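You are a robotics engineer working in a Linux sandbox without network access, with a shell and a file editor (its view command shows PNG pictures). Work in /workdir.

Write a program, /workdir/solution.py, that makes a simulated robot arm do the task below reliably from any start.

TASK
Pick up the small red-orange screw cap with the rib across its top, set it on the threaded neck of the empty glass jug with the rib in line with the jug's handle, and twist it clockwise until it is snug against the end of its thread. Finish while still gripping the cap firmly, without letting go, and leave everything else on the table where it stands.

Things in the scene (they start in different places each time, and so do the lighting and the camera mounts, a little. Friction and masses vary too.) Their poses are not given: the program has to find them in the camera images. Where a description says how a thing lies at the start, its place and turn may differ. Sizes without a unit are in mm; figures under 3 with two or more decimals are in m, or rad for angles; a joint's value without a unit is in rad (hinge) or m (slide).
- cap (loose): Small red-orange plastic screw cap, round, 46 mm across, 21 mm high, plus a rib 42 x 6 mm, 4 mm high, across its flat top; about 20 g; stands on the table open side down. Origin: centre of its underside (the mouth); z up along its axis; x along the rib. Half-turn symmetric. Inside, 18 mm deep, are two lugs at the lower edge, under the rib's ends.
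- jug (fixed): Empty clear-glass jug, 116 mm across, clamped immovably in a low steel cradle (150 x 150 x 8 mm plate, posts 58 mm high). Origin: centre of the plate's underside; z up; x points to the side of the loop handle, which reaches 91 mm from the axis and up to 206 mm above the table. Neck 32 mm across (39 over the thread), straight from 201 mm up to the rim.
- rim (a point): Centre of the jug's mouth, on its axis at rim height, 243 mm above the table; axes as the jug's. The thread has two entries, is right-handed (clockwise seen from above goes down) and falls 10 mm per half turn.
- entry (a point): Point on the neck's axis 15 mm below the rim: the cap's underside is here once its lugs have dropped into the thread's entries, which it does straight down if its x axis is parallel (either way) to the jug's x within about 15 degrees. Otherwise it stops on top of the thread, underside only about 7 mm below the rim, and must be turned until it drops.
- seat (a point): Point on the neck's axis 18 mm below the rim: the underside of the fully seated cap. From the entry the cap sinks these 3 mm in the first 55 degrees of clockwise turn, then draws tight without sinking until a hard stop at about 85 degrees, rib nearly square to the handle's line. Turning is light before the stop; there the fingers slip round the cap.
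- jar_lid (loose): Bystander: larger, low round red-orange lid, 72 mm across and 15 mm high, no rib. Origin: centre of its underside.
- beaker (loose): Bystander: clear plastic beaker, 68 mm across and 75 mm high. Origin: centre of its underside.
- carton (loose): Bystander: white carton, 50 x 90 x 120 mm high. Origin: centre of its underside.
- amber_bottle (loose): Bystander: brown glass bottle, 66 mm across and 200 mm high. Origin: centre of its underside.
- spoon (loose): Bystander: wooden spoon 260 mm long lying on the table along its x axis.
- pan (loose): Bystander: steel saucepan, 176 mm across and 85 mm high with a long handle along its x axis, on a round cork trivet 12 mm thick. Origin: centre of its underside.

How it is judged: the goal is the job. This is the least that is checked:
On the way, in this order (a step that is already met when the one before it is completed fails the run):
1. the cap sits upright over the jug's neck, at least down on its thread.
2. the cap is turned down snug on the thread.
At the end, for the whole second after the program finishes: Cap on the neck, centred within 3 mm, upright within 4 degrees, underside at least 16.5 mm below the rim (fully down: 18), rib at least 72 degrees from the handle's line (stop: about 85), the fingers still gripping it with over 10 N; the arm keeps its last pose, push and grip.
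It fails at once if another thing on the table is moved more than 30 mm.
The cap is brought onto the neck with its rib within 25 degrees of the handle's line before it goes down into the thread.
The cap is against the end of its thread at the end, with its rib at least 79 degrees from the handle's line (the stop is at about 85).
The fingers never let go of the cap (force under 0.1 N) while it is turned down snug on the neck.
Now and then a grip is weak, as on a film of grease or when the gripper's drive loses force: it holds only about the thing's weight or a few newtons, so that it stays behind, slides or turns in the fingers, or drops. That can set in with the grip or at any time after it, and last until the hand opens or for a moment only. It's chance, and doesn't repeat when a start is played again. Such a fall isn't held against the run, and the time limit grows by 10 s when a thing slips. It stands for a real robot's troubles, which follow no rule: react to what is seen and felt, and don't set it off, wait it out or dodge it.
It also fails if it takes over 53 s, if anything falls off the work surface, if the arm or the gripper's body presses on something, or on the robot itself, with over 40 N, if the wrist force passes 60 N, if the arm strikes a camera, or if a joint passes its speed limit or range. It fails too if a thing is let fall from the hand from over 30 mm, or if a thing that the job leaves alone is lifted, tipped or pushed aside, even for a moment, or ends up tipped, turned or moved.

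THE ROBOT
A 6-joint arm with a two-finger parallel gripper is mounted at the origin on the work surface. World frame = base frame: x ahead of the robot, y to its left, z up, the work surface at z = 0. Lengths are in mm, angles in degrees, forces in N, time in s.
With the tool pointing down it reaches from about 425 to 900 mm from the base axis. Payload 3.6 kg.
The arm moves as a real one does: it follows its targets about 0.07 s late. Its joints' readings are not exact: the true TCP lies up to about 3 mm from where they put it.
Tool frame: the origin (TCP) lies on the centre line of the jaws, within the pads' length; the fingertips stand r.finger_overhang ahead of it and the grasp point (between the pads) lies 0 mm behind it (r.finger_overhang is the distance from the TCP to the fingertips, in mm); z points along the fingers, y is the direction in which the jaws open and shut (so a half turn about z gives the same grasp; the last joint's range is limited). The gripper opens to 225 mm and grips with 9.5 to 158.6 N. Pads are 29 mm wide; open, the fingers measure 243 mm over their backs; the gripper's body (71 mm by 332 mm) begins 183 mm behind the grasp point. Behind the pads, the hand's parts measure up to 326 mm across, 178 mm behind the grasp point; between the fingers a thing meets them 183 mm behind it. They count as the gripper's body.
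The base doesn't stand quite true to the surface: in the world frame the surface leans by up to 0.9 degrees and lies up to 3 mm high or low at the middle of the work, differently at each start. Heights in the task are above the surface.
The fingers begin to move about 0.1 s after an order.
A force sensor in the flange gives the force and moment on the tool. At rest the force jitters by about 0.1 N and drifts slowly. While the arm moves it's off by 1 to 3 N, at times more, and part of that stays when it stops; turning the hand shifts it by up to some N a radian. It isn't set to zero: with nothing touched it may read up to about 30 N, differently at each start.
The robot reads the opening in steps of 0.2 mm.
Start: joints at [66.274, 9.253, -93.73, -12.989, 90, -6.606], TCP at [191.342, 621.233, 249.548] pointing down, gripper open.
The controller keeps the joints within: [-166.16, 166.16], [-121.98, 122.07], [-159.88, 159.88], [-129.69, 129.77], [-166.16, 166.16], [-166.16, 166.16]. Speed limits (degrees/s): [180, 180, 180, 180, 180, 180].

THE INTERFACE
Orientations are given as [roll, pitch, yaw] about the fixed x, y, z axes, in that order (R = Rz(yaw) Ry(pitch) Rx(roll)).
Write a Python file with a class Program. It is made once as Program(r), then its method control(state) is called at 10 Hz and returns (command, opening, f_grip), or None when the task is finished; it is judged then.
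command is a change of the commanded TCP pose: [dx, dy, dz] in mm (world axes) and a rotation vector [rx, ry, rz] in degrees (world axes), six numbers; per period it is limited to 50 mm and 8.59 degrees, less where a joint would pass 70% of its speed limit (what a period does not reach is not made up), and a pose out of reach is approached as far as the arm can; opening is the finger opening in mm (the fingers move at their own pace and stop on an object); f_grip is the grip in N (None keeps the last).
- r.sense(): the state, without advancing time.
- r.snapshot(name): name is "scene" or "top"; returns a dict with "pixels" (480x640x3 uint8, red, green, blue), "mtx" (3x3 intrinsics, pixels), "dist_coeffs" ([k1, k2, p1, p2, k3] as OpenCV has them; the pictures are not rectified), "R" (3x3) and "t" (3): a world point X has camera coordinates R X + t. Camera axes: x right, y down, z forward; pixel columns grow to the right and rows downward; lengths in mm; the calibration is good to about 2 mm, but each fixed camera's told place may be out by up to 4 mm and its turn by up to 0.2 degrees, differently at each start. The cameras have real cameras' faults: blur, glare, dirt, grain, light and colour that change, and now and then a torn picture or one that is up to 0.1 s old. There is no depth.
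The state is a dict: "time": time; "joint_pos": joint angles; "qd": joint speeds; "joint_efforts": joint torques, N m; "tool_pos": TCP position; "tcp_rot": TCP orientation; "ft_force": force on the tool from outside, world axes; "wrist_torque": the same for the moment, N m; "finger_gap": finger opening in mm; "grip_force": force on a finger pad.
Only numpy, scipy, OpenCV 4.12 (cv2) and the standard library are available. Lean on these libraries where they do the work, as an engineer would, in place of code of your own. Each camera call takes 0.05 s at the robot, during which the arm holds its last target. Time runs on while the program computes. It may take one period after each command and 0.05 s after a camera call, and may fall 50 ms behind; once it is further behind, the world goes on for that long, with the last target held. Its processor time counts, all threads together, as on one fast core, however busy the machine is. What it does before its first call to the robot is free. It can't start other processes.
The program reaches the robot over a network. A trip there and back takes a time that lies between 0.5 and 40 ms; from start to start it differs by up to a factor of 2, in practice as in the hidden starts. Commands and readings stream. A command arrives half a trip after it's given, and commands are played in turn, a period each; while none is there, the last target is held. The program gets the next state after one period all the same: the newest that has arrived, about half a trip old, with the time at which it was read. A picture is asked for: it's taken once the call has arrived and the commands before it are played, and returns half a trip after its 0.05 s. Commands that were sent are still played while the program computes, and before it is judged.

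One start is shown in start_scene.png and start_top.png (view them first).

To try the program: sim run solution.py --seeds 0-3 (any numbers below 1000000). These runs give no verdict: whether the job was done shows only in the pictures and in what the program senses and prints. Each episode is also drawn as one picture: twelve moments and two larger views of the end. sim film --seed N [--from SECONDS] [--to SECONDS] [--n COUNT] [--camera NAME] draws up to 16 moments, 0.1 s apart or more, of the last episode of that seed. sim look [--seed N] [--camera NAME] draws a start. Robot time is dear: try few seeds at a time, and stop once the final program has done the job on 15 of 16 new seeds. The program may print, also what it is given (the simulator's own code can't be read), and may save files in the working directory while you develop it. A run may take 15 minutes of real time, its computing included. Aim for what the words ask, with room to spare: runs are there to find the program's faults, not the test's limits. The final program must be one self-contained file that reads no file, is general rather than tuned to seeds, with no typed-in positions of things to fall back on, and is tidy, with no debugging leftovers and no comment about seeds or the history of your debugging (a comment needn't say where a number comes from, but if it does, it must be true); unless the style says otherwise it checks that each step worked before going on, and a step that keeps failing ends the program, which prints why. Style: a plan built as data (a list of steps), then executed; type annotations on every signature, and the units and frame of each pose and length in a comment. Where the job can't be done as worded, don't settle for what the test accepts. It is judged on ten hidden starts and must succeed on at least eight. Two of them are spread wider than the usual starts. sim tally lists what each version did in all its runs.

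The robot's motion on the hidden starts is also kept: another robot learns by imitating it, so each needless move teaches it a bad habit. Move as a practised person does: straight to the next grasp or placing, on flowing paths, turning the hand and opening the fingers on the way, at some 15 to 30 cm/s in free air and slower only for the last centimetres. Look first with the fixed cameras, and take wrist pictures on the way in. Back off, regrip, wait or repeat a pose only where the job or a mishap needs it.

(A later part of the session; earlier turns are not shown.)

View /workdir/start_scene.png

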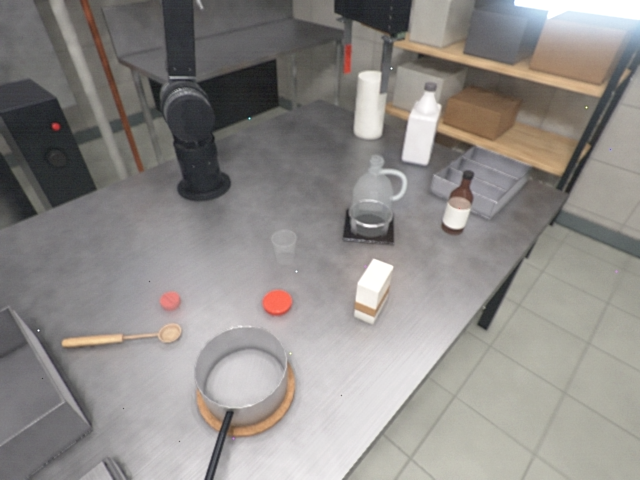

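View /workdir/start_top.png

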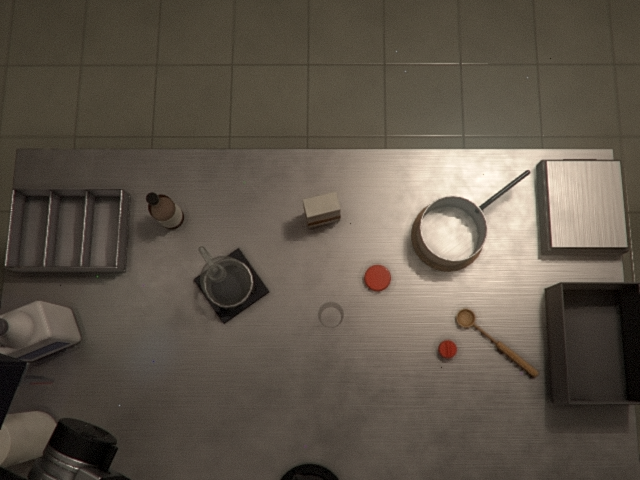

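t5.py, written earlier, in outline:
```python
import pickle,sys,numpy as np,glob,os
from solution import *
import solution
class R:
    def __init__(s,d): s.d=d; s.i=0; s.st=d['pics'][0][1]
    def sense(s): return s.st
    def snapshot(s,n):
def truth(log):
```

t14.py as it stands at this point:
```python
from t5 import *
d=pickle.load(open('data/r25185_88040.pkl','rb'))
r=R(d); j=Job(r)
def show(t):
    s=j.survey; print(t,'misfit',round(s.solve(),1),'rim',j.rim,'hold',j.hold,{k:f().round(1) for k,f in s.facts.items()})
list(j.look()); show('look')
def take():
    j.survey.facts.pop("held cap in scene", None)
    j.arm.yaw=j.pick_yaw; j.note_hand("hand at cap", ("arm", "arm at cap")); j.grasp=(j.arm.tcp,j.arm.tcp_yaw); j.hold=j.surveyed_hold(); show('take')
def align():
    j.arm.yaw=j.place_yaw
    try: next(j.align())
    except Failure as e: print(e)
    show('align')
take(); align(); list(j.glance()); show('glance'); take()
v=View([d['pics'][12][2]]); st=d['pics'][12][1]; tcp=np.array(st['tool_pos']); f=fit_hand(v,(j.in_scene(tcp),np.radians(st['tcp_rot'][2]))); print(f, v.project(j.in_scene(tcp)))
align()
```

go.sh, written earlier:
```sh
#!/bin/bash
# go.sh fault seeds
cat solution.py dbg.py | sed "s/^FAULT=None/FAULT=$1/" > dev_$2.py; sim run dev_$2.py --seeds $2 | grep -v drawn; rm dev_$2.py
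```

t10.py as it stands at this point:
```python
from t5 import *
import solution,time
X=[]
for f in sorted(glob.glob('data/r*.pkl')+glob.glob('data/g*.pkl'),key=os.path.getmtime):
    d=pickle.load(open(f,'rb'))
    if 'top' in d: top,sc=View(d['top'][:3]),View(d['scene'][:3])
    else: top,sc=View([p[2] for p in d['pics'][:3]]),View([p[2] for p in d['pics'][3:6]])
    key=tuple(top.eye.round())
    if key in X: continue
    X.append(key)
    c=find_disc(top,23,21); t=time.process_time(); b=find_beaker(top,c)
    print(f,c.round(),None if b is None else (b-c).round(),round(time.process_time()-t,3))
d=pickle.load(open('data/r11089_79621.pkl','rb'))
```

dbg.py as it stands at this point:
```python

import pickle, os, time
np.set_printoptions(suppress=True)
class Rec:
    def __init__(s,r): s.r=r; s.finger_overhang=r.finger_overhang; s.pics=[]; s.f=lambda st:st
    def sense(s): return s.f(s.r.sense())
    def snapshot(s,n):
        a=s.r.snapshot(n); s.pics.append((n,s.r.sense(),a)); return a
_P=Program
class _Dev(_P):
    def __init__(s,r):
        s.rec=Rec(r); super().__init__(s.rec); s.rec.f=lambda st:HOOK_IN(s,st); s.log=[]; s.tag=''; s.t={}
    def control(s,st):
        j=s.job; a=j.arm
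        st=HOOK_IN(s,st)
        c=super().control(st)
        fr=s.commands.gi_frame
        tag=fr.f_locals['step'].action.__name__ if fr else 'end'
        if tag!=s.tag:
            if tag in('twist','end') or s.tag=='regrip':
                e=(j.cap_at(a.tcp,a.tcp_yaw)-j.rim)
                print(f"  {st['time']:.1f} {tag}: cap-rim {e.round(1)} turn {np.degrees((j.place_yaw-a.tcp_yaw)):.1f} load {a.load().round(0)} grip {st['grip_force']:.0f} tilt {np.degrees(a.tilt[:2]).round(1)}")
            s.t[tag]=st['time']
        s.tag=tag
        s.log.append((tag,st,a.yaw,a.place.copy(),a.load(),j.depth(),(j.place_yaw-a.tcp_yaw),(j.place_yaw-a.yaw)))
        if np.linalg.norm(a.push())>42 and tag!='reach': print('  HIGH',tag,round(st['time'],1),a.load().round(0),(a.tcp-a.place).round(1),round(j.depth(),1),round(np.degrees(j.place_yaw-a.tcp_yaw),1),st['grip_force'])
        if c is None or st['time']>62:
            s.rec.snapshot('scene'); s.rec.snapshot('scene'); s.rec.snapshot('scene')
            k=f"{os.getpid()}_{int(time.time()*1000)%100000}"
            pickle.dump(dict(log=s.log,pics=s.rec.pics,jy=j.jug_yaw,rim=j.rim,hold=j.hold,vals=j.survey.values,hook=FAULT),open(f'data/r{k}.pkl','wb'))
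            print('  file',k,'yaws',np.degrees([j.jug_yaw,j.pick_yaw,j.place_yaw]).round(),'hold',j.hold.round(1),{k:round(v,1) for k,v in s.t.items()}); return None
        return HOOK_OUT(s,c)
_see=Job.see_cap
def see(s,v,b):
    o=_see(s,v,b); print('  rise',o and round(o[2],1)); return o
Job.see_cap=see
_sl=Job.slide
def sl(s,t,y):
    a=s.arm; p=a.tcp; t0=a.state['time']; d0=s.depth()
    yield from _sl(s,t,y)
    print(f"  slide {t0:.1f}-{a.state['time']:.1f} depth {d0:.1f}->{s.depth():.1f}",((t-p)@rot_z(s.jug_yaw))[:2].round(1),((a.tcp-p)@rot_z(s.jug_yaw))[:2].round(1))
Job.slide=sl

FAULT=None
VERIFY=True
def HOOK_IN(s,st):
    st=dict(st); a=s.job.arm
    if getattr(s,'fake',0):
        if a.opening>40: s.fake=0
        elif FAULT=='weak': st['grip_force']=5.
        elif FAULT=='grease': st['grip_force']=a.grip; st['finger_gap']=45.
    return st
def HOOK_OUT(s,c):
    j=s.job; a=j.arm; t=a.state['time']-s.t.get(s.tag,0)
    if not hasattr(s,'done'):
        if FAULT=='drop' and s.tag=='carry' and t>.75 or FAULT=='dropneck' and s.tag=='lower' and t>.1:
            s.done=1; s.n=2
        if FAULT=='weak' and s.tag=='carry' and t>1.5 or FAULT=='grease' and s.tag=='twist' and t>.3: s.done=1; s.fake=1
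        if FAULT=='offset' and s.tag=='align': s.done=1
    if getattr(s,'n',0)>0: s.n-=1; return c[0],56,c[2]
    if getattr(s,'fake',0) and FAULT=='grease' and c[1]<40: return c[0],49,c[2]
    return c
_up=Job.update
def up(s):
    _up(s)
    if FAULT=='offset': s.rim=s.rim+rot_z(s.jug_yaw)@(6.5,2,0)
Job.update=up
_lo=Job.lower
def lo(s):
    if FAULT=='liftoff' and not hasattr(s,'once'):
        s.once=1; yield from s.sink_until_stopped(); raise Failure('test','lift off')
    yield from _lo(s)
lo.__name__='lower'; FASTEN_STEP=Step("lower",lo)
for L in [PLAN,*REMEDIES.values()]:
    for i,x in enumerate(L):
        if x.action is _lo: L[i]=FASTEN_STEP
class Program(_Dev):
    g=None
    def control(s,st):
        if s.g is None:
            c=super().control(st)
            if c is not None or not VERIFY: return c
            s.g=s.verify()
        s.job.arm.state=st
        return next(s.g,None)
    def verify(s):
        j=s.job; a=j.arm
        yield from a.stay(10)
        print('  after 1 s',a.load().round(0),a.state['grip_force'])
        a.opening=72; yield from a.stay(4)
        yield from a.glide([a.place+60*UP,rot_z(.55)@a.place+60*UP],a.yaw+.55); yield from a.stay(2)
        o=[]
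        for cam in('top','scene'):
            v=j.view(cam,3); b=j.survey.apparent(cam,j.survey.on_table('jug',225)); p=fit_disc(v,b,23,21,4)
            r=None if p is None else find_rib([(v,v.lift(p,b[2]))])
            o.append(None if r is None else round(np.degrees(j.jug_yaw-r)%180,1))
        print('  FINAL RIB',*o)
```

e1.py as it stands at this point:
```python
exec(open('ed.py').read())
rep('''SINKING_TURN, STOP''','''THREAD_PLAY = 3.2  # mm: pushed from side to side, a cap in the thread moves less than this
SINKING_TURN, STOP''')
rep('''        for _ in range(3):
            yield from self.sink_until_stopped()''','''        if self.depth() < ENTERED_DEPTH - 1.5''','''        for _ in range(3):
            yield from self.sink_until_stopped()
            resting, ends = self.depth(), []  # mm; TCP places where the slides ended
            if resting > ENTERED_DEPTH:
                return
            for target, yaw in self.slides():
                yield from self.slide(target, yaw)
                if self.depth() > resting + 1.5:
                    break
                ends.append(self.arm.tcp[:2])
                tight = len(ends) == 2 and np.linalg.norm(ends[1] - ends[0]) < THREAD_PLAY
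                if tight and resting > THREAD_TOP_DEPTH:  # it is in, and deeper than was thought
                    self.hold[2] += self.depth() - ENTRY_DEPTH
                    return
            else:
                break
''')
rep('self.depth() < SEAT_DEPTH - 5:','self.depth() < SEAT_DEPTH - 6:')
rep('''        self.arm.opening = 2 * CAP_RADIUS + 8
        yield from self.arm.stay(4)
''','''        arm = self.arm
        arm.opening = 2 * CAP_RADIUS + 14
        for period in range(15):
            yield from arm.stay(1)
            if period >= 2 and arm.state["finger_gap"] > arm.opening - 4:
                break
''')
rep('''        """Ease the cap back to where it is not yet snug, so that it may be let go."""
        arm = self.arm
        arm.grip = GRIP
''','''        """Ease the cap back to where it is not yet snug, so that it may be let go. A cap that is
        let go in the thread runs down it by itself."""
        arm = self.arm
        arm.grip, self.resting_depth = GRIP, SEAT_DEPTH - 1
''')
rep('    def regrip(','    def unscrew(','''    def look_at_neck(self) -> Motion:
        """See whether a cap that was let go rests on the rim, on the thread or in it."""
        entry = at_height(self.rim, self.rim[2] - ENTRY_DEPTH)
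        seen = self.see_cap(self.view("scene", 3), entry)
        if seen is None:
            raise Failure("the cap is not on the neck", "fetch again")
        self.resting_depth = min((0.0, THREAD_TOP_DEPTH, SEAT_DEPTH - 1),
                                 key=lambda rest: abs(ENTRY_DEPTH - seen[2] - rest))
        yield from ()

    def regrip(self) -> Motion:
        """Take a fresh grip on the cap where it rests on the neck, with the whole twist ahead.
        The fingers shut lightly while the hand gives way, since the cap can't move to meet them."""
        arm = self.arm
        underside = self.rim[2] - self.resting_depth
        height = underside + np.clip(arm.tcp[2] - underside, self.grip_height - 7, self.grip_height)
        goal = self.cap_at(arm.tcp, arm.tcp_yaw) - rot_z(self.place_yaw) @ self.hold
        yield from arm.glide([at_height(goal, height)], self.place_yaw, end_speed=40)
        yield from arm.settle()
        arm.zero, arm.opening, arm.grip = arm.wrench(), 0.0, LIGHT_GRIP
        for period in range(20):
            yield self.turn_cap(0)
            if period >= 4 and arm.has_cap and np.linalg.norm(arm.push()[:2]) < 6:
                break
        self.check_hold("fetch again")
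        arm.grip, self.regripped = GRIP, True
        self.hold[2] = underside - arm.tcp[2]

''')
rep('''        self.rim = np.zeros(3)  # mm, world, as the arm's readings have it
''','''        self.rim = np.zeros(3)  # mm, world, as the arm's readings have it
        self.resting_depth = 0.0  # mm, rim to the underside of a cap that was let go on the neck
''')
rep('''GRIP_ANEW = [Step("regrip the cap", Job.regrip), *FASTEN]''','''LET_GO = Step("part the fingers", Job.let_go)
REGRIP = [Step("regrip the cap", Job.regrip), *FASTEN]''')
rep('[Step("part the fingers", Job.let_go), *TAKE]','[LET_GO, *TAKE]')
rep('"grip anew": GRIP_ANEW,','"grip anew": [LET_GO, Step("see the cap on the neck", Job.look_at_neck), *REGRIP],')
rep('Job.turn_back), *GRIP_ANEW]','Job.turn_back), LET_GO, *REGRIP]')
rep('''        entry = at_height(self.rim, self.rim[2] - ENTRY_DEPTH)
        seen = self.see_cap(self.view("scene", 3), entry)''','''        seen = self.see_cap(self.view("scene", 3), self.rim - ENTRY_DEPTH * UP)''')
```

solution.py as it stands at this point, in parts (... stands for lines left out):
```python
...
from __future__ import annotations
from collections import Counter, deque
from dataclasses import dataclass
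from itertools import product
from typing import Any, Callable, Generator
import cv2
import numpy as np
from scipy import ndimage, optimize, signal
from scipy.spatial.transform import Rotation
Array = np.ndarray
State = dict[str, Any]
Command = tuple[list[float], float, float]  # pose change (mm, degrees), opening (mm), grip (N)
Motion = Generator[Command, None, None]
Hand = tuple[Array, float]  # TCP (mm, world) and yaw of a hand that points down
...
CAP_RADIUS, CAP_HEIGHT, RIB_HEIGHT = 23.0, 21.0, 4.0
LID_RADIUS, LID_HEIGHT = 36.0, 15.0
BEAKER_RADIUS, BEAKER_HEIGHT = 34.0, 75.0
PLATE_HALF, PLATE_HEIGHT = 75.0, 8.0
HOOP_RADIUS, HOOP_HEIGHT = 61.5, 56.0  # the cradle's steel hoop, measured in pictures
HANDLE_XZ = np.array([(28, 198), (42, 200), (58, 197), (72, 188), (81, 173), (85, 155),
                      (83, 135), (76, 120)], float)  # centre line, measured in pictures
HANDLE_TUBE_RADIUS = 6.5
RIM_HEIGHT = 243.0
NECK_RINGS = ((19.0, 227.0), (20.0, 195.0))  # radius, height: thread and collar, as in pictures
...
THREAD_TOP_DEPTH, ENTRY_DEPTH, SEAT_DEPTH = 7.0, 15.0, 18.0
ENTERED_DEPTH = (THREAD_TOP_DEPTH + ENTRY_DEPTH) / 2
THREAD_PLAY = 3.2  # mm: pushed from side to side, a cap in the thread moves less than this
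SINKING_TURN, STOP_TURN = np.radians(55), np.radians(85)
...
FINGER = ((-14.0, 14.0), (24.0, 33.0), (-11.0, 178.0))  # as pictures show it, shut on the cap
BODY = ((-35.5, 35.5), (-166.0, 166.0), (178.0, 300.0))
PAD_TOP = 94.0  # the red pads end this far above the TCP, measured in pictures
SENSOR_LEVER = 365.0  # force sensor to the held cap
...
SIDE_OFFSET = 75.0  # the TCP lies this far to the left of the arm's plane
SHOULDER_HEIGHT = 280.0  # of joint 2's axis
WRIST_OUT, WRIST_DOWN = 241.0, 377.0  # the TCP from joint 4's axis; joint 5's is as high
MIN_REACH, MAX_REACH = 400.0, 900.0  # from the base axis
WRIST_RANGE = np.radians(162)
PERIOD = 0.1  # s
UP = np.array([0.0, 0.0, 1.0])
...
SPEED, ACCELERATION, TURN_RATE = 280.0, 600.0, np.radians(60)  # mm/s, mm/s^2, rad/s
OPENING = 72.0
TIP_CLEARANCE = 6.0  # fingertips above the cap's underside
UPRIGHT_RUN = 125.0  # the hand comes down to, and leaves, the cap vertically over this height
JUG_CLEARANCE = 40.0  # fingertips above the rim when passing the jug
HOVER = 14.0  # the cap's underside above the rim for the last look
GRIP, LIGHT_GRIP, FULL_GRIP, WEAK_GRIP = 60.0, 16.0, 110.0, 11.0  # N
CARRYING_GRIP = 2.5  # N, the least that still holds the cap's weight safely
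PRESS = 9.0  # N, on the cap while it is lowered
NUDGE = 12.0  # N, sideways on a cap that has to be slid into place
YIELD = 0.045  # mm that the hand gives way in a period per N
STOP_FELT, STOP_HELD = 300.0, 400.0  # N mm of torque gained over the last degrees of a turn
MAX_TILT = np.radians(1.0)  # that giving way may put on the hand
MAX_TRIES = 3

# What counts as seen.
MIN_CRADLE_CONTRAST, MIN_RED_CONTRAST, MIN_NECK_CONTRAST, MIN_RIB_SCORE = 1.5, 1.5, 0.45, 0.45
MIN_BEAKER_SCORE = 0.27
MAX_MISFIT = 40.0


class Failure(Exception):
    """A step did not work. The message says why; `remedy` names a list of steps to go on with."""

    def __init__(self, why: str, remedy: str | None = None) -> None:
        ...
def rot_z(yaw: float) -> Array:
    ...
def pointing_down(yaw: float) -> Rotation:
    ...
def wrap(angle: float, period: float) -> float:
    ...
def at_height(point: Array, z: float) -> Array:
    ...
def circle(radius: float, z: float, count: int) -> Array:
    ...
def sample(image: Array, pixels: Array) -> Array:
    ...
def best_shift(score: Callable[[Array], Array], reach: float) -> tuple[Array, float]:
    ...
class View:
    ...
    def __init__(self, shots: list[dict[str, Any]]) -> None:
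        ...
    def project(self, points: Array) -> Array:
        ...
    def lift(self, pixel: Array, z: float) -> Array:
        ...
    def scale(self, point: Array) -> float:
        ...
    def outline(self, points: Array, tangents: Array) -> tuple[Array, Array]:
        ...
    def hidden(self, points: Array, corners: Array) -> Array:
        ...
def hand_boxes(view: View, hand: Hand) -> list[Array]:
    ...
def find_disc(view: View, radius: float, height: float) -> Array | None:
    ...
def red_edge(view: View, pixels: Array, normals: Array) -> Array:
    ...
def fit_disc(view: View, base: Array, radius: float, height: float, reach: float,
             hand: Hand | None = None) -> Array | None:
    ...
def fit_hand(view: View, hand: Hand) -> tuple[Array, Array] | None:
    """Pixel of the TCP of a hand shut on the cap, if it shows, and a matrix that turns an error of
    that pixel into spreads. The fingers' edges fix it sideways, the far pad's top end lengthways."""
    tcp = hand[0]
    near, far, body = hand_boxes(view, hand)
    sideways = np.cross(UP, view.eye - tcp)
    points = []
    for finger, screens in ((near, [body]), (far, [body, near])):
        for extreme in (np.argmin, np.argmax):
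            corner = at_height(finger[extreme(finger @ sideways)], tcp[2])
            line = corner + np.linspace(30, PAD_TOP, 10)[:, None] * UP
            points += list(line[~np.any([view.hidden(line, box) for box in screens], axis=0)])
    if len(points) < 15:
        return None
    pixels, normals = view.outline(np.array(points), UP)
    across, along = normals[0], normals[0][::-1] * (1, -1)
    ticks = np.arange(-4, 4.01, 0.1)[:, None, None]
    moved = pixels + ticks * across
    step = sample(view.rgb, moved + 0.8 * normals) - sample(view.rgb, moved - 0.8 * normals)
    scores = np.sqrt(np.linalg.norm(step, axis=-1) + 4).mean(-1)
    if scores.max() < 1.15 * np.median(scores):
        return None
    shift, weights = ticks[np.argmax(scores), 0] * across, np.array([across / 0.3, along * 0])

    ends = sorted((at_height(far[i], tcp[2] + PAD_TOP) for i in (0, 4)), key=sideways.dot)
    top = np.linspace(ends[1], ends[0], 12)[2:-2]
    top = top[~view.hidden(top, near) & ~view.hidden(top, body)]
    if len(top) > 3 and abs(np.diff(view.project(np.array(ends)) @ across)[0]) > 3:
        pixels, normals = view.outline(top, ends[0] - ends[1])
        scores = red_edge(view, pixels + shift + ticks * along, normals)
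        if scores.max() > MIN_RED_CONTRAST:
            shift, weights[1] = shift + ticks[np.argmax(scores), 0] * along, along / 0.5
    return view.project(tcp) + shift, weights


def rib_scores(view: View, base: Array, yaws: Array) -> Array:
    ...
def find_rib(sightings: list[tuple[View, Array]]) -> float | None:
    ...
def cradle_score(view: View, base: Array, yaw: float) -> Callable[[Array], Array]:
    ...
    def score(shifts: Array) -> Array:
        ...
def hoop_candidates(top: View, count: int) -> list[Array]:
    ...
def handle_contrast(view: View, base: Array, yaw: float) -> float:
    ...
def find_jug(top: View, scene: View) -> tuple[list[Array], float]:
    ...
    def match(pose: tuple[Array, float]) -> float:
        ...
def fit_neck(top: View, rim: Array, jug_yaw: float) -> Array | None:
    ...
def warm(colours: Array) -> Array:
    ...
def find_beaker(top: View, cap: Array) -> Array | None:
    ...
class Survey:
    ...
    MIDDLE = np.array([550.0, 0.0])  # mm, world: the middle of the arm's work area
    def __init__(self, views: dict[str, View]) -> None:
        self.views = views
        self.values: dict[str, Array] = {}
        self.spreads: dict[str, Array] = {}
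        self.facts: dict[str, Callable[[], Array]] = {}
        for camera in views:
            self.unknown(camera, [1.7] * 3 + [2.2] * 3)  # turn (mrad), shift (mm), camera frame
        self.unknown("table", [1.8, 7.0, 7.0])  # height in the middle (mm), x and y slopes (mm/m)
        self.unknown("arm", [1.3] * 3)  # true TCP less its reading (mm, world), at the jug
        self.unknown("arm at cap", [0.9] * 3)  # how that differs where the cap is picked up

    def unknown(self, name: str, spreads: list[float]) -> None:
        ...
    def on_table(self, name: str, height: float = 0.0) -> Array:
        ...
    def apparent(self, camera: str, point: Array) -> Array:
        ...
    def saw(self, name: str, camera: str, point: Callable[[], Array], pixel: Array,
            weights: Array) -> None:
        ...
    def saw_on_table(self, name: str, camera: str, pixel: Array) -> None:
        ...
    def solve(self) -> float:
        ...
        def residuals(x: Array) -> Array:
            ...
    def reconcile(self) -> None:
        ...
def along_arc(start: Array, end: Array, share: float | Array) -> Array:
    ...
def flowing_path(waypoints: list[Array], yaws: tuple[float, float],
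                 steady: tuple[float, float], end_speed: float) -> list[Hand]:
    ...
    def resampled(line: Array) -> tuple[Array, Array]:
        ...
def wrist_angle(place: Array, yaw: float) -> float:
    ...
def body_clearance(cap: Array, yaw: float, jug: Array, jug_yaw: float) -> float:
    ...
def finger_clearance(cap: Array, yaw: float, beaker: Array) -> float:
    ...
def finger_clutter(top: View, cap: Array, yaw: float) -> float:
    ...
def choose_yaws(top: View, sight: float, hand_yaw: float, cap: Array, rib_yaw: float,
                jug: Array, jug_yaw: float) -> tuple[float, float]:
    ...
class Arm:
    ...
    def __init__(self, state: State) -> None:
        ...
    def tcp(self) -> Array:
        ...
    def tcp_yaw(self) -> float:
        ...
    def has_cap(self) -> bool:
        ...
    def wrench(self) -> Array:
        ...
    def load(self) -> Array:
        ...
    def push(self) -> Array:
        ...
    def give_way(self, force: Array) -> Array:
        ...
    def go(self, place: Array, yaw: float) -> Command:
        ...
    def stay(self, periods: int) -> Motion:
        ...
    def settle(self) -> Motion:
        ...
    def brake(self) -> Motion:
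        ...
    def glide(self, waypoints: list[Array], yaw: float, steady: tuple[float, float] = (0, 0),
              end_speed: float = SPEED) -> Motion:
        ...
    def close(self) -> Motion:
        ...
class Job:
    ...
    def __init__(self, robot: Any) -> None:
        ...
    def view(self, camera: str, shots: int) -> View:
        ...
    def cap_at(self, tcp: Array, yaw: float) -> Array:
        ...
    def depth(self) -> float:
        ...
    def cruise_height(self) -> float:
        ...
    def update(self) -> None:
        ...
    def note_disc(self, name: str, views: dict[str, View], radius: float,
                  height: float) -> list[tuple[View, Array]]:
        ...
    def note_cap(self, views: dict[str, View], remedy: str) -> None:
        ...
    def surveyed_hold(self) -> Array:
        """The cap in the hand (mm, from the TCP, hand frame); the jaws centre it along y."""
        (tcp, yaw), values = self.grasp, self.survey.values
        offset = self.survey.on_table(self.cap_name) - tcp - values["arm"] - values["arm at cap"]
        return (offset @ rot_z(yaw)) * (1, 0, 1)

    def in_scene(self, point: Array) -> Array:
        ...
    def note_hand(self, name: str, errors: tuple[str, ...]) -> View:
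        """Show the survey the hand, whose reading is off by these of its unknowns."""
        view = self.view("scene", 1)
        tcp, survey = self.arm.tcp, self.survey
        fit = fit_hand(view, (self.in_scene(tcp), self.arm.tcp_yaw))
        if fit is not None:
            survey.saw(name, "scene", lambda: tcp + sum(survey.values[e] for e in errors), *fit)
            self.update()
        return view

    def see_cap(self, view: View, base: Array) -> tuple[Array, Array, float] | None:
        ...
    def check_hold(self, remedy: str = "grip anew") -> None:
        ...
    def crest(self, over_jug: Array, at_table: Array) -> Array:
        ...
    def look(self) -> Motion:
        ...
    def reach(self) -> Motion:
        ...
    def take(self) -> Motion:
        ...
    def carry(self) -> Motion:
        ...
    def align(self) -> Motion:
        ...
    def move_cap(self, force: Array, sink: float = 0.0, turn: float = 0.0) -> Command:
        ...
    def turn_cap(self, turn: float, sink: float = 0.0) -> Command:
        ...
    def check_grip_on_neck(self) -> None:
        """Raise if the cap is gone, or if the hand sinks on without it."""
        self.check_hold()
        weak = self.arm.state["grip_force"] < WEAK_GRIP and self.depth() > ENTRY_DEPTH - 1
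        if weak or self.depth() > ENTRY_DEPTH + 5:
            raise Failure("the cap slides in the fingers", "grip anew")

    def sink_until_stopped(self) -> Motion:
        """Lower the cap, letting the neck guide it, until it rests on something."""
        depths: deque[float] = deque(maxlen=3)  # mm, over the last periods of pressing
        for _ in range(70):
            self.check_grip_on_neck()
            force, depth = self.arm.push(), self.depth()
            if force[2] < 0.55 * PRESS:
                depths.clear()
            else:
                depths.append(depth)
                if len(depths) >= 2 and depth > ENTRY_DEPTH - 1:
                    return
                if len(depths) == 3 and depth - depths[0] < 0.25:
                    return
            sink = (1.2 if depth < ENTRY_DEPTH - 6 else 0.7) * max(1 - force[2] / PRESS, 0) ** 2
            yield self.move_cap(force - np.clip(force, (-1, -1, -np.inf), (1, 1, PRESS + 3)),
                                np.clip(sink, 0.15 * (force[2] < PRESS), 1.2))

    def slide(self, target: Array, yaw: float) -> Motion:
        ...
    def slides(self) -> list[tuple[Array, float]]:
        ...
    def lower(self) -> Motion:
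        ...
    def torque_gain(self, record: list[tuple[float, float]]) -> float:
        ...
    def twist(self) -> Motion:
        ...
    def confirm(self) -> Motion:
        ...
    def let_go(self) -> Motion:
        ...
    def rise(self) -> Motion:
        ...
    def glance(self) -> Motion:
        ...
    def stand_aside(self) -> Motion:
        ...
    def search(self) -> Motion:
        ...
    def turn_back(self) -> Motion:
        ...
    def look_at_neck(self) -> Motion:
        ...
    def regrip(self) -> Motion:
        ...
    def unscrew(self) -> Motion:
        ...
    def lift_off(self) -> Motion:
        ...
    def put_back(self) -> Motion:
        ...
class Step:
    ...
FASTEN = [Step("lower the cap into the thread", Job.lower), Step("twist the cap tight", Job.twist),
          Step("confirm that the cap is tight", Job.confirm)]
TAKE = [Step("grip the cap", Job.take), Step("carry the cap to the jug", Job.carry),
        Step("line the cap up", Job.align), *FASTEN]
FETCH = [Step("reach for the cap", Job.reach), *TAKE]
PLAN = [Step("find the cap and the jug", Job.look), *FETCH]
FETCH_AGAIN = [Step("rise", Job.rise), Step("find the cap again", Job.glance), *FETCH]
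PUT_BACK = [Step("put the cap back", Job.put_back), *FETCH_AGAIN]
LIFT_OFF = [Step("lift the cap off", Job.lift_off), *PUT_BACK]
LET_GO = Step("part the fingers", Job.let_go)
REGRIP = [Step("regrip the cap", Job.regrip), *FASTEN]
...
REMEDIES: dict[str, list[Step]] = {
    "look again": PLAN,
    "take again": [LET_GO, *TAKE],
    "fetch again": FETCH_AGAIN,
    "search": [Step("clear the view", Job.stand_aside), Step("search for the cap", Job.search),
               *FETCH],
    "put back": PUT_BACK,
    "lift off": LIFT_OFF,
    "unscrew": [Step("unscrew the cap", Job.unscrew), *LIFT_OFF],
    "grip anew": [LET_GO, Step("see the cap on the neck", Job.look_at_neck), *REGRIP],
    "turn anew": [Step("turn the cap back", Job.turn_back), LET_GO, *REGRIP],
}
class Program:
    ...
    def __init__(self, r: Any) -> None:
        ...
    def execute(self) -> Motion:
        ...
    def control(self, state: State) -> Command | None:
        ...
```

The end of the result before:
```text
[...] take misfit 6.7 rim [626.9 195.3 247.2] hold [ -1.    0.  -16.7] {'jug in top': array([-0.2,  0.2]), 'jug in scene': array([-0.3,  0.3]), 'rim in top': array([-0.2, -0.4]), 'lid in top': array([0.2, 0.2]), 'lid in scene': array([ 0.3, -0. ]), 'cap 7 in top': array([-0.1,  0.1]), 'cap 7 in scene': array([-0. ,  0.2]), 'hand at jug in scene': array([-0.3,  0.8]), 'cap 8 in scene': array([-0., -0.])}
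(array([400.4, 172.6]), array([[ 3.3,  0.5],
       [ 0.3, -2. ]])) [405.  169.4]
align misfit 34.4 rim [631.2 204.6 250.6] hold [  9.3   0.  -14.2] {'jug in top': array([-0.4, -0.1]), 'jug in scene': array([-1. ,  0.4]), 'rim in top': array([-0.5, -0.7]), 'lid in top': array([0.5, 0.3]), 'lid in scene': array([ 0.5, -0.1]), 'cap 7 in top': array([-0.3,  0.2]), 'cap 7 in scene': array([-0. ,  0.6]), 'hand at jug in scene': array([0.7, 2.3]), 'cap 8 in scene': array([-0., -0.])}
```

```bash
cd /workdir && cat > t15.py <<'EOF'
from t5 import *
import solution,inspect
src=inspect.getsource(solution.fit_hand).replace("    if scores.max() < 1.15","    CUR.append(scores/np.median(scores))\n    if scores.max() < 1.15")
solution.CUR=[]; exec(src,solution.__dict__)
rows=[]
for f in sorted(glob.glob('data/r*.pkl'),key=os.path.getmtime):
    d=pickle.load(open(f,'rb')); r=R(d); j=Job(r); list(j.look()); P=d['pics']; m0=j.survey.solve()
    if len(P)<9: continue
    o=[]
    for i in range(6,len(P)-3):
        st=P[i][1]
        if abs(st['finger_gap']-45)>2: continue
        tcp=np.array(st['tool_pos']); v=View([P[i][2]]); n=len(solution.CUR)
        fit=solution.fit_hand(v,(j.in_scene(tcp),np.radians(st['tcp_rot'][2])))
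        if len(solution.CUR)==n: o.append('few'); continue
        c=solution.CUR[-1]; pk=signal.find_peaks(np.r_[0,c,0],prominence=.03)[0]-1; pk=sorted(pk,key=lambda k:-c[k])[:2]
        s=('J' if tcp[2]>100 else 'c')+' '+' '.join(f'{k/10-4:+.1f}({c[k]:.2f})' for k in pk)
        if fit is not None:
            e=('arm',) if tcp[2]>100 else ('arm','arm at cap'); sv=j.survey; keep=dict(sv.values)
            sv.saw('x','scene',lambda: tcp+sum(sv.values[k] for k in e),*fit); m=sv.solve(); del sv.facts['x in scene']; sv.values=keep
            s+=f' sh{(fit[0]-v.project(j.in_scene(tcp))).round(1)} +{m-m0:.1f}'
        o.append(s)
    print(f[5:-4],round(m0,1),' | '.join(o))
EOF
python3 t15.py
```

```text
r21191_49934 6.5 c -0.6(1.21) +1.7(1.04) sh[-0.6  0.1] +0.3 | J +0.8(1.42) -3.9(0.78) sh[0.7 1.4] +2.3
r21188_50874 5.2 c +0.2(1.57) -4.0(0.84) sh[ 0.2 -0. ] +0.0 | J +0.5(1.49) -3.4(1.03) sh[ 0.5 -0.2] +0.3
r21189_51286 5.1 c +0.3(1.19) sh[ 0.2 -0.5] +0.2 | J +0.6(1.68) +4.0(1.00) sh[0.6 0.4] +0.5
r21190_54019 2.0 c -1.2(1.51) sh[-0.7  1.8] +2.7 | J -0.2(1.35) -3.8(0.94) sh[-0.2 -0. ] +0.0
r22170_68900 4.7 few | J +0.8(1.84) +4.0(0.91) sh[0.8 0.1] +0.6
r22146_76775 4.9 few | J +0.4(1.61) +4.0(0.78) sh[0.3 0.7] +0.6
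r26326_997 4.7 few | J +0.7(1.87) +4.0(0.91) sh[ 0.7 -0.2] +0.5
r26319_5052 6.5 c -0.6(1.21) +1.7(1.05) sh[-0.6  0.1] +0.3 | J +0.8(1.42) -3.9(0.77) sh[0.7 1.4] +2.3
r26322_9717 4.9 few | J +0.4(1.60) +4.0(0.86) sh[0.4 0.4] +0.3 | J +0.5(1.49) +4.0(0.82) sh[0.5 0.1] +0.2 | J +0.5(1.49) +4.0(0.82) sh[0.5 0.3] +0.3 | J +0.5(1.49) +4.0(0.83) sh[0.5 0.3] +0.3
r26318_14764 2.0 c -1.2(1.51) sh[-0.9  1.3] +1.7 | J +0.1(1.35) -3.8(0.94) sh[0.1 0. ] +0.0
r27233_34493 3.9 c -1.6(1.22) +4.0(0.53) sh[-1.6  0.2] +2.1 | J -1.1(1.31) +1.5(1.00) sh[-1.1 -1. ] +2.2
r27451_46410 8.4 c +1.8(1.22) -0.3(1.03) sh[ 1.8 -0. ] +3.1 | J +0.9(1.38) +4.0(0.86) sh[0.9 0.2] +0.8
r27814_52486 5.9 c +1.2(1.31) +2.5(1.09) sh[ 1.2 -0.2] +1.3 | J +1.5(1.61) -2.1(1.00) sh[1.5 0.3] +2.2
r27076_87031 2.8 c +0.8(1.64) -4.0(0.89) sh[ 0.8 -0.2] +0.5 | c +0.6(1.47) sh[0.8 0.5] +0.7 | J +1.4(1.66) -4.0(1.00) sh[1.4 0.1] +1.6 | J +1.3(1.63) -4.0(0.52) sh[ 1.3 -0.3] +1.6 | J +1.4(1.63) -4.0(0.53) sh[ 1.4 -0.4] +1.9 | J +1.3(1.59) -4.0(0.51) sh[ 1.3 -0.4] +1.7
r1898_33409 8.4 c +1.8(1.23) -1.0(1.03) sh[ 1.8 -0. ] +3.1 | J +0.9(1.36) +4.0(0.86) sh[0.9 0.2] +0.8
r1900_37347 5.9 c +1.2(1.30) +2.5(1.09) sh[ 1.2 -0.2] +1.3 | J +1.5(1.62) -2.1(1.00) sh[1.5 0.1] +2.1
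r1902_41537 4.1 c +0.9(1.35) -4.0(0.73) sh[ 0.9 -0.2] +0.7 | J +0.3(1.23) +4.0(0.96) sh[ 0.2 -1.9] +3.2
r1903_54863 2.9 c +0.3(1.25) sh[ 0.1 -0.7] +0.3 | J +0.0(1.15) +4.0(0.79)
r3276_72264 6.9 c +0.0(1.19) sh[0.1 0.8] +0.6 | J -0.1(1.48) -3.1(1.02) sh[-0.1  0.6] +0.4
r3873_86904 4.3 c +1.2(1.48) sh[1.2 0.5] +1.4 | J +2.3(1.14) -0.7(1.03)
r4843_97636 8.5 c +0.6(1.64) -4.0(0.99) sh[ 0.6 -0.1] +0.3 | J +0.3(1.46) +4.0(0.74) sh[ 0.3 -0.3] +0.2
r3381_99977 7.8 c +0.2(2.14) -4.0(0.58) sh[ 0.2 -0. ] +0.0 | J +0.5(1.65) -3.5(0.88) sh[0.5 0. ] +0.2
r11089_79621 9.7 c -0.9(1.47) +2.1(1.01) sh[-0.7  0.6] +0.5
r14799_26419 1.6 few | J -0.2(1.38) +4.0(0.92) sh[-0.2 -0.4] +0.2
r16442_66678 5.3 c -1.5(1.33) sh[-1.5  0.1] +1.6 | J +0.6(1.62) sh[ 0.7 -0.4] +0.6 | c -0.4(1.26) +1.2(1.20) sh[-0.4  0. ] +0.1 | J +0.5(1.46) +4.0(1.06) sh[ 0.6 -1. ] +1.4
r19584_80615 8.5 c -2.1(1.38) +4.0(0.79) sh[-2.   0.7] +3.0 | J -1.1(1.39) +4.0(0.79) sh[-1.1  0.1] +1.1
r21178_48203 2.7 c +0.2(1.57) -4.0(0.80) sh[0.5 3.9] +13.2 | J -0.1(1.49) sh[-0.1 -0.8] +0.6 | c +0.1(1.55) -4.0(0.81) sh[0.3 3.6] +11.2 | J -0.1(1.52) +4.0(0.92) sh[-0.  -1.2] +1.4
r25185_88040 3.0 few | J +1.1(1.26) -3.8(1.26) sh[0.8 1.8] +3.7 | few | J -3.5(1.28) +1.0(1.18) sh[-3.5 -0.5] +10.5
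r27027_49861 5.3 c -1.5(1.34) sh[-1.5  0.1] +1.6 | J +0.7(1.59) sh[ 0.7 -0.1] +0.5
```

```bash
cd /workdir && cat > e1.py <<'EOF'
exec(open('ed.py').read())
rep('np.arange(-4, 4.01, 0.1)[:, None, None]','np.arange(-3, 3.01, 0.1)[:, None, None]  # px')
rep('''    if scores.max() < 1.15 * np.median(scores):''','''    if scores[1:-1].max() < max(1.12 * np.median(scores), scores.max()):''')
rep('''        if scores.max() > MIN_RED_CONTRAST:''','''        if scores[1:-1].max() > max(MIN_RED_CONTRAST, scores[0], scores[-1]):''')
rep('MAX_MISFIT = 40.0','MAX_MISFIT, MAX_SURPRISE = 30.0, 8.0  # squared spreads: of all sightings, added by one of the hand')
rep('''            survey.saw(name, "scene", lambda: tcp + sum(survey.values[e] for e in errors), *fit)
''','''            misfit = survey.solve()
            survey.saw(name, "scene", lambda: tcp + sum(survey.values[e] for e in errors), *fit)
            if survey.solve() > misfit + MAX_SURPRISE:  # those edges were not the fingers'
                del survey.facts[f"{name} in scene"]
''')
EOF
python3 e1.py; sed -i 's/k\/10-4/k\/10-3/; s/"    if scores.max() < 1.15","    CUR.append(scores\/np.median(scores))\\n    if scores.max() < 1.15"/"    if scores[1:-1].max() < max(1.12","    CUR.append(scores\/np.median(scores))\\n    if scores[1:-1].max() < max(1.12"/' t15.py; python3 t15.py; python3 t14.py | tail -1 | cut -c1-100; python3 t7.py | tail -8
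```

```text
r21191_49934 6.5 c -0.6(1.18) +1.7(1.01) sh[-0.6  0.1] +0.3 | J +0.8(1.28) sh[0.7 1.4] +2.3
r21188_50874 5.2 c +0.2(1.33) -3.0(0.49) sh[ 0.2 -0. ] +0.0 | J +0.5(1.48) -3.0(1.00) sh[ 0.5 -0.2] +0.3
r21189_51286 5.1 c +0.3(1.08) | J +0.6(1.50) sh[0.6 0.4] +0.5
r21190_54019 2.0 c -1.2(1.36) sh[-0.7  1.8] +2.7 | J -0.2(1.22) sh[-0.2 -0. ] +0.0
r22170_68900 4.7 few | J +0.8(1.49) sh[0.8 0.1] +0.6
r22146_76775 4.9 few | J +0.4(1.44) sh[0.3 0.7] +0.6
r26326_997 4.7 few | J +0.7(1.50) sh[ 0.7 -0.2] +0.5
r26319_5052 6.5 c -0.6(1.17) +1.7(1.01) sh[-0.6  0.1] +0.3 | J +0.8(1.28) sh[0.7 1.4] +2.3
r26322_9717 4.9 few | J +0.4(1.37) sh[0.4 0.4] +0.3 | J +0.5(1.37) sh[0.5 0.1] +0.2 | J +0.5(1.35) sh[0.5 0.3] +0.3 | J +0.5(1.36) sh[0.5 0.3] +0.3
r26318_14764 2.0 c -1.2(1.35) sh[-0.9  1.3] +1.7 | J +0.1(1.21) sh[0.1 0. ] +0.0
r27233_34493 3.9 c -1.6(1.12) | J -1.1(1.29) +1.5(0.99) sh[-1.1 -1. ] +2.2
r27451_46410 8.4 c +1.8(1.20) -0.3(1.01) sh[ 1.8 -0. ] +3.1 | J +0.9(1.23) sh[0.9 0.2] +0.8
r27814_52486 5.9 c +1.2(1.22) sh[ 1.2 -0.2] +1.3 | J +1.5(1.47) -2.1(0.92) sh[1.5 0.3] +2.2
r27076_87031 2.8 c +0.8(1.35) -3.0(0.56) sh[ 0.8 -0.2] +0.5 | c +0.6(1.28) sh[0.8 0.5] +0.7 | J +1.4(1.36) -3.0(0.79) sh[1.4 0.1] +1.6 | J +1.3(1.36) sh[ 1.3 -0.3] +1.6 | J +1.4(1.37) sh[ 1.4 -0.4] +1.9 | J +1.3(1.36) sh[ 1.3 -0.4] +1.7
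r1898_33409 8.4 c +1.8(1.20) -1.0(1.01) sh[ 1.8 -0. ] +3.1 | J +0.9(1.22) sh[0.9 0.2] +0.8
r1900_37347 5.9 c +1.2(1.22) +2.5(1.02) sh[ 1.2 -0.2] +1.3 | J +1.5(1.48) -2.1(0.92) sh[1.5 0.1] +2.1
r1902_41537 4.1 c +0.9(1.18) sh[ 0.9 -0.2] +0.7 | J +0.3(1.16) sh[ 0.2 -1.9] +3.2
r1903_54863 2.9 c +0.3(1.13) sh[ 0.1 -0.7] +0.3 | J +0.0(1.10)
r3276_72264 6.9 c +0.0(1.13) sh[0.1 0.8] +0.6 | J -0.1(1.41) -3.0(0.97) sh[-0.1  0.6] +0.4
r3873_86904 4.3 c +1.2(1.31) sh[1.2 0.5] +1.4 | J +2.3(1.13) -0.7(1.02) sh[2.3 0.1] +5.2
r4843_97636 8.5 c +0.6(1.35) -3.0(0.61) sh[ 0.6 -0.1] +0.3 | J +0.3(1.32) sh[ 0.3 -0.3] +0.2
r3381_99977 7.8 c +0.2(1.58) sh[ 0.2 -0. ] +0.0 | J +0.5(1.49) -3.0(0.77) sh[0.5 0. ] +0.2
r11089_79621 9.7 c -0.9(1.42) +2.1(0.98) sh[-0.7  0.6] +0.5
r14799_26419 1.6 few | J -0.2(1.24) sh[-0.2 -0.4] +0.2
r16442_66678 5.3 c -1.5(1.18) sh[-1.5  0.1] +1.6 | J +0.6(1.36) sh[ 0.7 -0.4] +0.6 | c -0.4(1.12) +1.2(1.07) sh[-0.4  0. ] +0.1 | J +0.5(1.39) +3.0(0.88) sh[ 0.6 -1. ] +1.4
r19584_80615 8.5 c -2.1(1.23) sh[-2.   0.7] +3.0 | J -1.1(1.24) +3.0(0.62) sh[-1.1  0.1] +1.1
r21178_48203 2.7 c +0.2(1.41) sh[ 0.2 -0. ] +0.0 | J -0.1(1.35) sh[-0.1 -0.8] +0.6 | c +0.1(1.40) sh[0.2 1.7] +2.5 | J -0.1(1.39) +3.0(0.78) sh[-0.  -1.2] +1.4
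r25185_88040 3.0 few | J +1.1(1.26) -3.0(1.14) sh[0.8 1.8] +3.7 | few | J -3.0(1.24) +1.0(1.18)
r27027_49861 5.3 c -1.5(1.16) sh[-1.5  0.1] +1.6 | J +0.7(1.34) sh[ 0.7 -0.1] +0.5
align misfit 4.8 rim [627.8 195.5 246.4] hold [ -0.2   0.  -17.6] {'jug in top': array([-0.1,  0.2])
19584_80615 [-1.1  1.7  4.1 -0.3  4.2] [ 3.4  1.3  3.9  1.9 -2.5] [ 3.1  1.4  4.2  1.7 -2.4] [-2.1  0. ] [0.4 0.3] 0.9 12.4
27027_49861 [ 0.3 -2.2 -1.7  0.8  2.7] [ 3.5 -1.3 -2.   2.8  1.3] [ 1.6 -1.1 -0.2  0.5  0.6] [-1.5  0. ] [1.7 0.1] 6.2 20.0
[[ 1.4 -0.3  0.4  0.7 -1.3]
 [ 1.2  0.4  0.4  0.7 -0.1]
 [ 1.   0.4  0.8  0.3 -0.3]] 
 [[2.  2.2 1.8 1.6 2.7]
 [2.2 1.2 1.8 1.8 1.9]
 [1.8 1.1 1.7 1.3 1.6]]
```

```bash
cd /workdir && python3 - <<'EOF'
s=open('dbg.py').read()
s=s.replace("        if c is None or st['time']>62:","        if FAULT=='dropneck' and ('regrip' in s.t or tag=='let_go') and st['time']<s.t.get('regrip',99)+4: print('   ',tag,round(st['time'],1),'d',round(j.depth(),1),(a.tcp-a.place).round(1),a.load().round(0),round(st['finger_gap'],1),round(st['grip_force']))\n        if c is None or st['time']>62:")
open('dbg.py','w').write(s)
EOF
./go.sh "'dropneck'" 24-24
```

```text
seed 24: stopped at 10.72 s: the force at the wrist passed 60 N (10.72 s, 0.3 s of it while the program computed)
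  peaks (forces smoothed over 0.04 s; joint_speed as a share of its limit): {'wrist_N': 63.39, 'joint_speed': 0.41}
  printed:
      rise 0.6
    lower: the cap has slipped out of the fingers; next: grip anew.
        let_go 9.1 d -2.3 [0.3 0.5 2. ] [  0.   1.   1. -23. -19.  13.] 55.0 0
        let_go 9.2 d -1.1 [0.2 0.5 0.8] [  1.   0.  -0. -33. -22.  18.] 52.1 0
        let_go 9.3 d -0.9 [0.1 0.5 0.6] [  0.   1.   0.  15. -11.  31.] 51.4 0
      rise 7.5
        regrip 9.4 d -0.9 [0.1 0.3 2.9] [  0.   1.   0. -15. -22.  26.] 58.8 0
        regrip 9.8 d -0.7 [0.1 0.1 6.4] [ -0.   1.   1.  40. -45.  16.] 60.0 0
        regrip 9.9 d 1.2 [0.1 0.  6.6] [  1.   1.   1. -22. -15.  32.] 60.0 0
        regrip 10.0 d 4.8 [0.1 0.  3.1] [  1.   1.  -0. -10. -21.  36.] 60.0 0
        regrip 10.1 d 7.3 [-0.   0.   0.6] [0. 0. 0. 0. 0. 0.] 60.0 0
        regrip 10.2 d 7.6 [0.1 0.  0.3] [-1.  0.  1.  6. -1.  1.] 60.0 0
        regrip 10.3 d 7.6 [0.1 0.  0.3] [ -1.  -0.   1. -11.   2. -24.] 56.2 0
        regrip 10.4 d 7.1 [0.6 0.1 0.5] [    3.     4.     9.   968. -1055.   -18.] 44.7 18
        regrip 10.5 d 7.1 [0.6 0.  0.5] [   2.    4.    6. 1324. -962.   18.] 44.0 14
      10.6 lower: cap-rim [ 0.9  0.7 -7. ] turn 0.1 load [   2.    4.    6. 1340. -989.   -1.] grip 14 tilt [ 0.  -0.1]
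        lower 10.6 d 7.0 [ 0.6 -0.1  0.6] [   2.    4.    6. 1340. -989.   -1.] 44.0 14
    lower: the cap has slipped out of the fingers; next: grip anew.
      HIGH let_go 10.7 [  -60.    -9.    50. -4499. 18120.   445.] [ 0.4 -0.   0.5] 7.1 0.0 70.57522667080775
        let_go 10.7 d 7.1 [ 0.4 -0.   0.5] [  -60.    -9.    50. -4499. 18120.   445.] 33.5 71
1 run
```

```bash
cd /workdir && sim film --seed 24 --from 8.7 --to 10.8 --n 12 --camera scene; sim film --help
```

```text
picture: /workdir/pics/part_3_24.png
usage: sim film [-h] [--seed SEED] [--from START] [--to STOP] [--n N]
                [--camera CAMERA]

options:
  -h, --help       show this help message and exit
  --seed SEED
  --from START
  --to STOP
  --n N
  --camera CAMERA
```

View /workdir/pics/part_3_24.png

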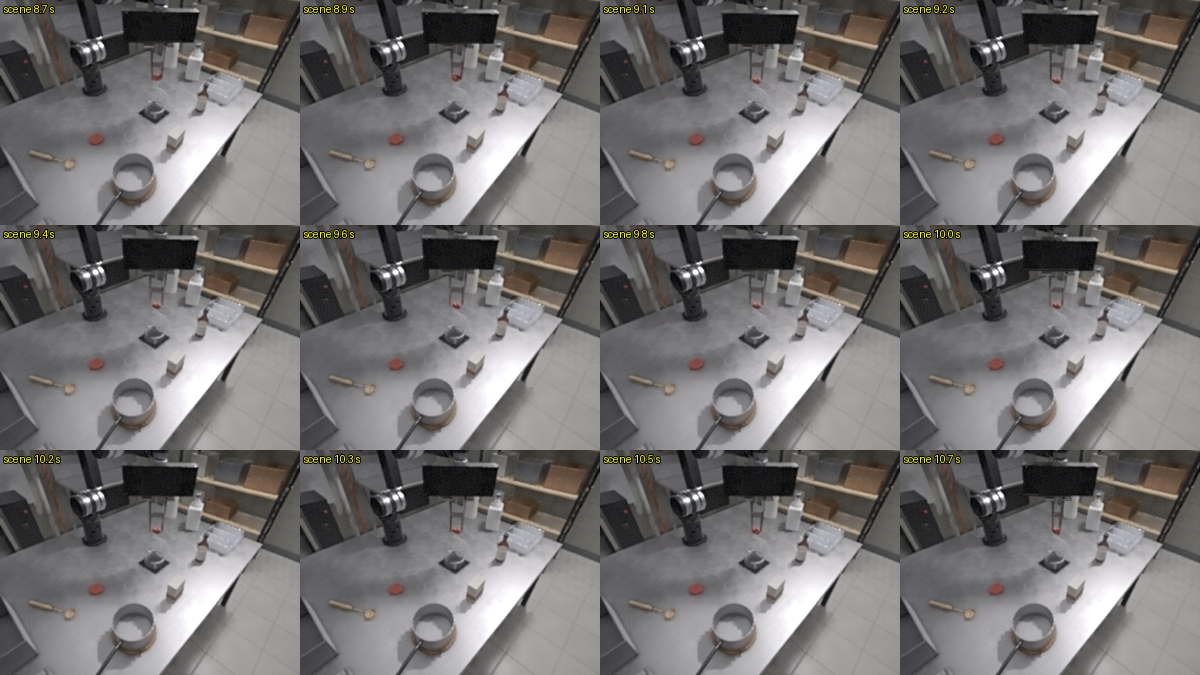

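```bash
cd /workdir && cat > e1.py <<'EOF'
exec(open('ed.py').read())
rep('    def look_at_neck(','    def regrip(','''    def look_at_neck(self) -> Motion:
        """See whether a cap that was let go rests on the rim or over the neck. Whether it is on
        the thread or in it is left to be felt."""
        seen = self.see_cap(self.view("scene", 3), self.rim - THREAD_TOP_DEPTH * UP)
        if seen is None:
            raise Failure("the cap is not on the neck", "fetch again")
        self.resting_depth = 0.0 if seen[2] > 0.7 * THREAD_TOP_DEPTH else THREAD_TOP_DEPTH
        yield from ()

''')
rep('''        """Take a fresh grip on the cap where''','''        yield from arm.glide([at_height(goal, height)]''','''        """Take a fresh grip on the cap on the neck, low enough for any depth and with the whole
        twist ahead. The fingers shut lightly while the hand gives way: the cap can't move."""
        arm = self.arm
        highest = self.rim[2] - SEAT_DEPTH + self.grip_height
        height = np.clip(arm.tcp[2], highest - 5, highest)
        goal = self.cap_at(arm.tcp, arm.tcp_yaw) - rot_z(self.place_yaw) @ self.hold
''')
rep('self.hold[2] = underside - arm.tcp[2]','self.hold[2] = self.rim[2] - self.resting_depth - arm.tcp[2]')
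rep('if tight and resting > THREAD_TOP_DEPTH:','if tight and resting > THREAD_TOP_DEPTH - 1:')
rep('''        weak = self.arm.state["grip_force"]''','''    def sink_until_stopped''','''        if self.depth() > ENTRY_DEPTH + 5:
            raise Failure("the cap slides in the fingers", "grip anew")
        if self.arm.state["grip_force"] < WEAK_GRIP and self.depth() > ENTRY_DEPTH - 1:
            raise Failure("the grip has gone weak", "grip anew")

''')
rep('"""Raise if the cap is gone, or if the hand sinks on without it."""','"""Raise if the cap is gone, the hand sinks on without it, or the grip is too weak to turn it."""')
EOF
python3 e1.py; ./go.sh "'dropneck'" 24-24 | grep -v "^        "; ./go.sh "'dropneck'" 28-29 | grep -v "^        "
```

```text
seed 24: ran (24.33 s, 0.31 s of it while the program computed)
  peaks (forces smoothed over 0.04 s; joint_speed as a share of its limit): {'wrist_N': 15.67, 'joint_speed': 0.41}
  printed:
      rise 1.0
    lower: the cap has slipped out of the fingers; next: grip anew.
      rise -3.7
      10.9 lower: cap-rim [ 0.5  0.8 -7. ] turn 0.1 load [   1.    2.    4.  901. -461.   -8.] grip 16 tilt [ 0. -0.]
      slide 11.4-13.0 depth 7.4->6.9 [-0.   4.5] [0.9 1.8]
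      slide 13.0-15.1 depth 6.9->7.4 [-0.9 -6.3] [-0.2 -2. ]
      15.1 twist: cap-rim [  1.6   0.9 -15. ] turn -0.0 load [  -0.   10.    6. 3435.  307.   10.] grip 60 tilt [-0.6  0.1]
    The cap is tight on the jug.
      18.9 end: cap-rim [  0.1  -1.7 -17.1] turn 86.1 load [  -5.    2.   -3.  346. 2506.  845.] grip 60 tilt [-0.4  0.2]
      file 29641_2835 yaws [  1. 115. 137.] hold [ -0.5   0.  -14.1] {'reach': 0.0, 'take': 5.3, 'carry': 5.7, 'align': 8.2, 'lower': 10.9, 'let_go': 9.1, 'regrip': 9.4, 'twist': 15.1, 'end': 18.9}
      after 1 s [  -5.    2.   -3.  368. 2463.  845.] 59.90106037490477
      FINAL RIB 85.0 83.5
1 run
seed 28: ran (37.74 s, 0.65 s of it while the program computed)
  peaks (forces smoothed over 0.04 s; joint_speed as a share of its limit): {'wrist_N': 20.83, 'joint_speed': 0.24}
  printed:
      rise 2.7
    line the cap up: the grip has gone weak; next: put back.
      rise 0.9
    lower: the cap has slipped out of the fingers; next: grip anew.
      rise -7.5
      25.2 lower: cap-rim [ 0.2  0.2 -7. ] turn -0.0 load [   -5.    -3.     6. -1132.  1813.   -35.] grip 16 tilt [-0.4  0.4]
      slide 25.4-27.4 depth 7.0->7.0 [ 0.  -4.5] [ 0.3 -1.3]
      slide 27.4-29.9 depth 7.0->5.8 [-0.3  5.8] [-1.   1.1]
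      29.9 twist: cap-rim [ -0.3   0.5 -15. ] turn -0.0 load [   -1.    -8.     1. -2904.   234.   -45.] grip 60 tilt [0.1 0.3]
    The cap is tight on the jug.
      31.9 end: cap-rim [ -0.    1.9 -15.2] turn 49.8 load [  -2.    3.   11.  763.  192. 1102.] grip 60 tilt [0.1 0.1]
      file 30939_82450 yaws [-42. 110. 152.] hold [ -1.4   0.  -15.5] {'reach': 15.8, 'take': 17.3, 'carry': 17.7, 'put_back': 10.1, 'rise': 14.4, 'align': 21.4, 'lower': 25.2, 'let_go': 22.3, 'regrip': 22.6, 'twist': 29.9, 'end': 31.9}
      after 1 s [  -3.   -1.   14.  -76.   43. 1114.] 59.67260611534584
      FINAL RIB 85.5 103.5
seed 29: ran (23.19 s, 0.27 s of it while the program computed)
  peaks (forces smoothed over 0.04 s; joint_speed as a share of its limit): {'wrist_N': 22.66, 'joint_speed': 0.31}
  printed:
      rise 1.3
    lower: the cap has slipped out of the fingers; next: grip anew.
      rise -10.0
      11.8 lower: cap-rim [ 0.2  0.9 -7. ] turn 0.0 load [  -2.    5.    4. 1798.  569.  -15.] grip 16 tilt [0.3 0. ]
      slide 12.3-14.4 depth 7.0->7.0 [ 0.  -4.5] [-0.4 -0.6]
      slide 14.4-16.6 depth 7.0->7.0 [0.4 5.1] [-0.5  1.4]
      16.6 twist: cap-rim [  0.2   2.3 -15. ] turn 0.0 load [   -3.   -10.     9. -3443.   980.   -15.] grip 60 tilt [ 0.9 -0.3]
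    The cap is tight on the jug.
      17.6 end: cap-rim [ -0.1   1.9 -15.6] turn 19.1 load [    1.    -9.    -1. -2318. -1026.   767.] grip 60 tilt [ 0.3 -0.4]
      file 30941_55903 yaws [-21.  35.   2.] hold [ -1.7   0.  -14.4] {'reach': 0.0, 'take': 5.7, 'carry': 6.1, 'align': 8.6, 'lower': 11.8, 'let_go': 9.6, 'regrip': 9.9, 'twist': 16.6, 'end': 17.6}
      after 1 s [    2.    -8.    -2. -2072. -1173.   771.] 59.95500457764824
      FINAL RIB 86.5 83.5
2 run
```

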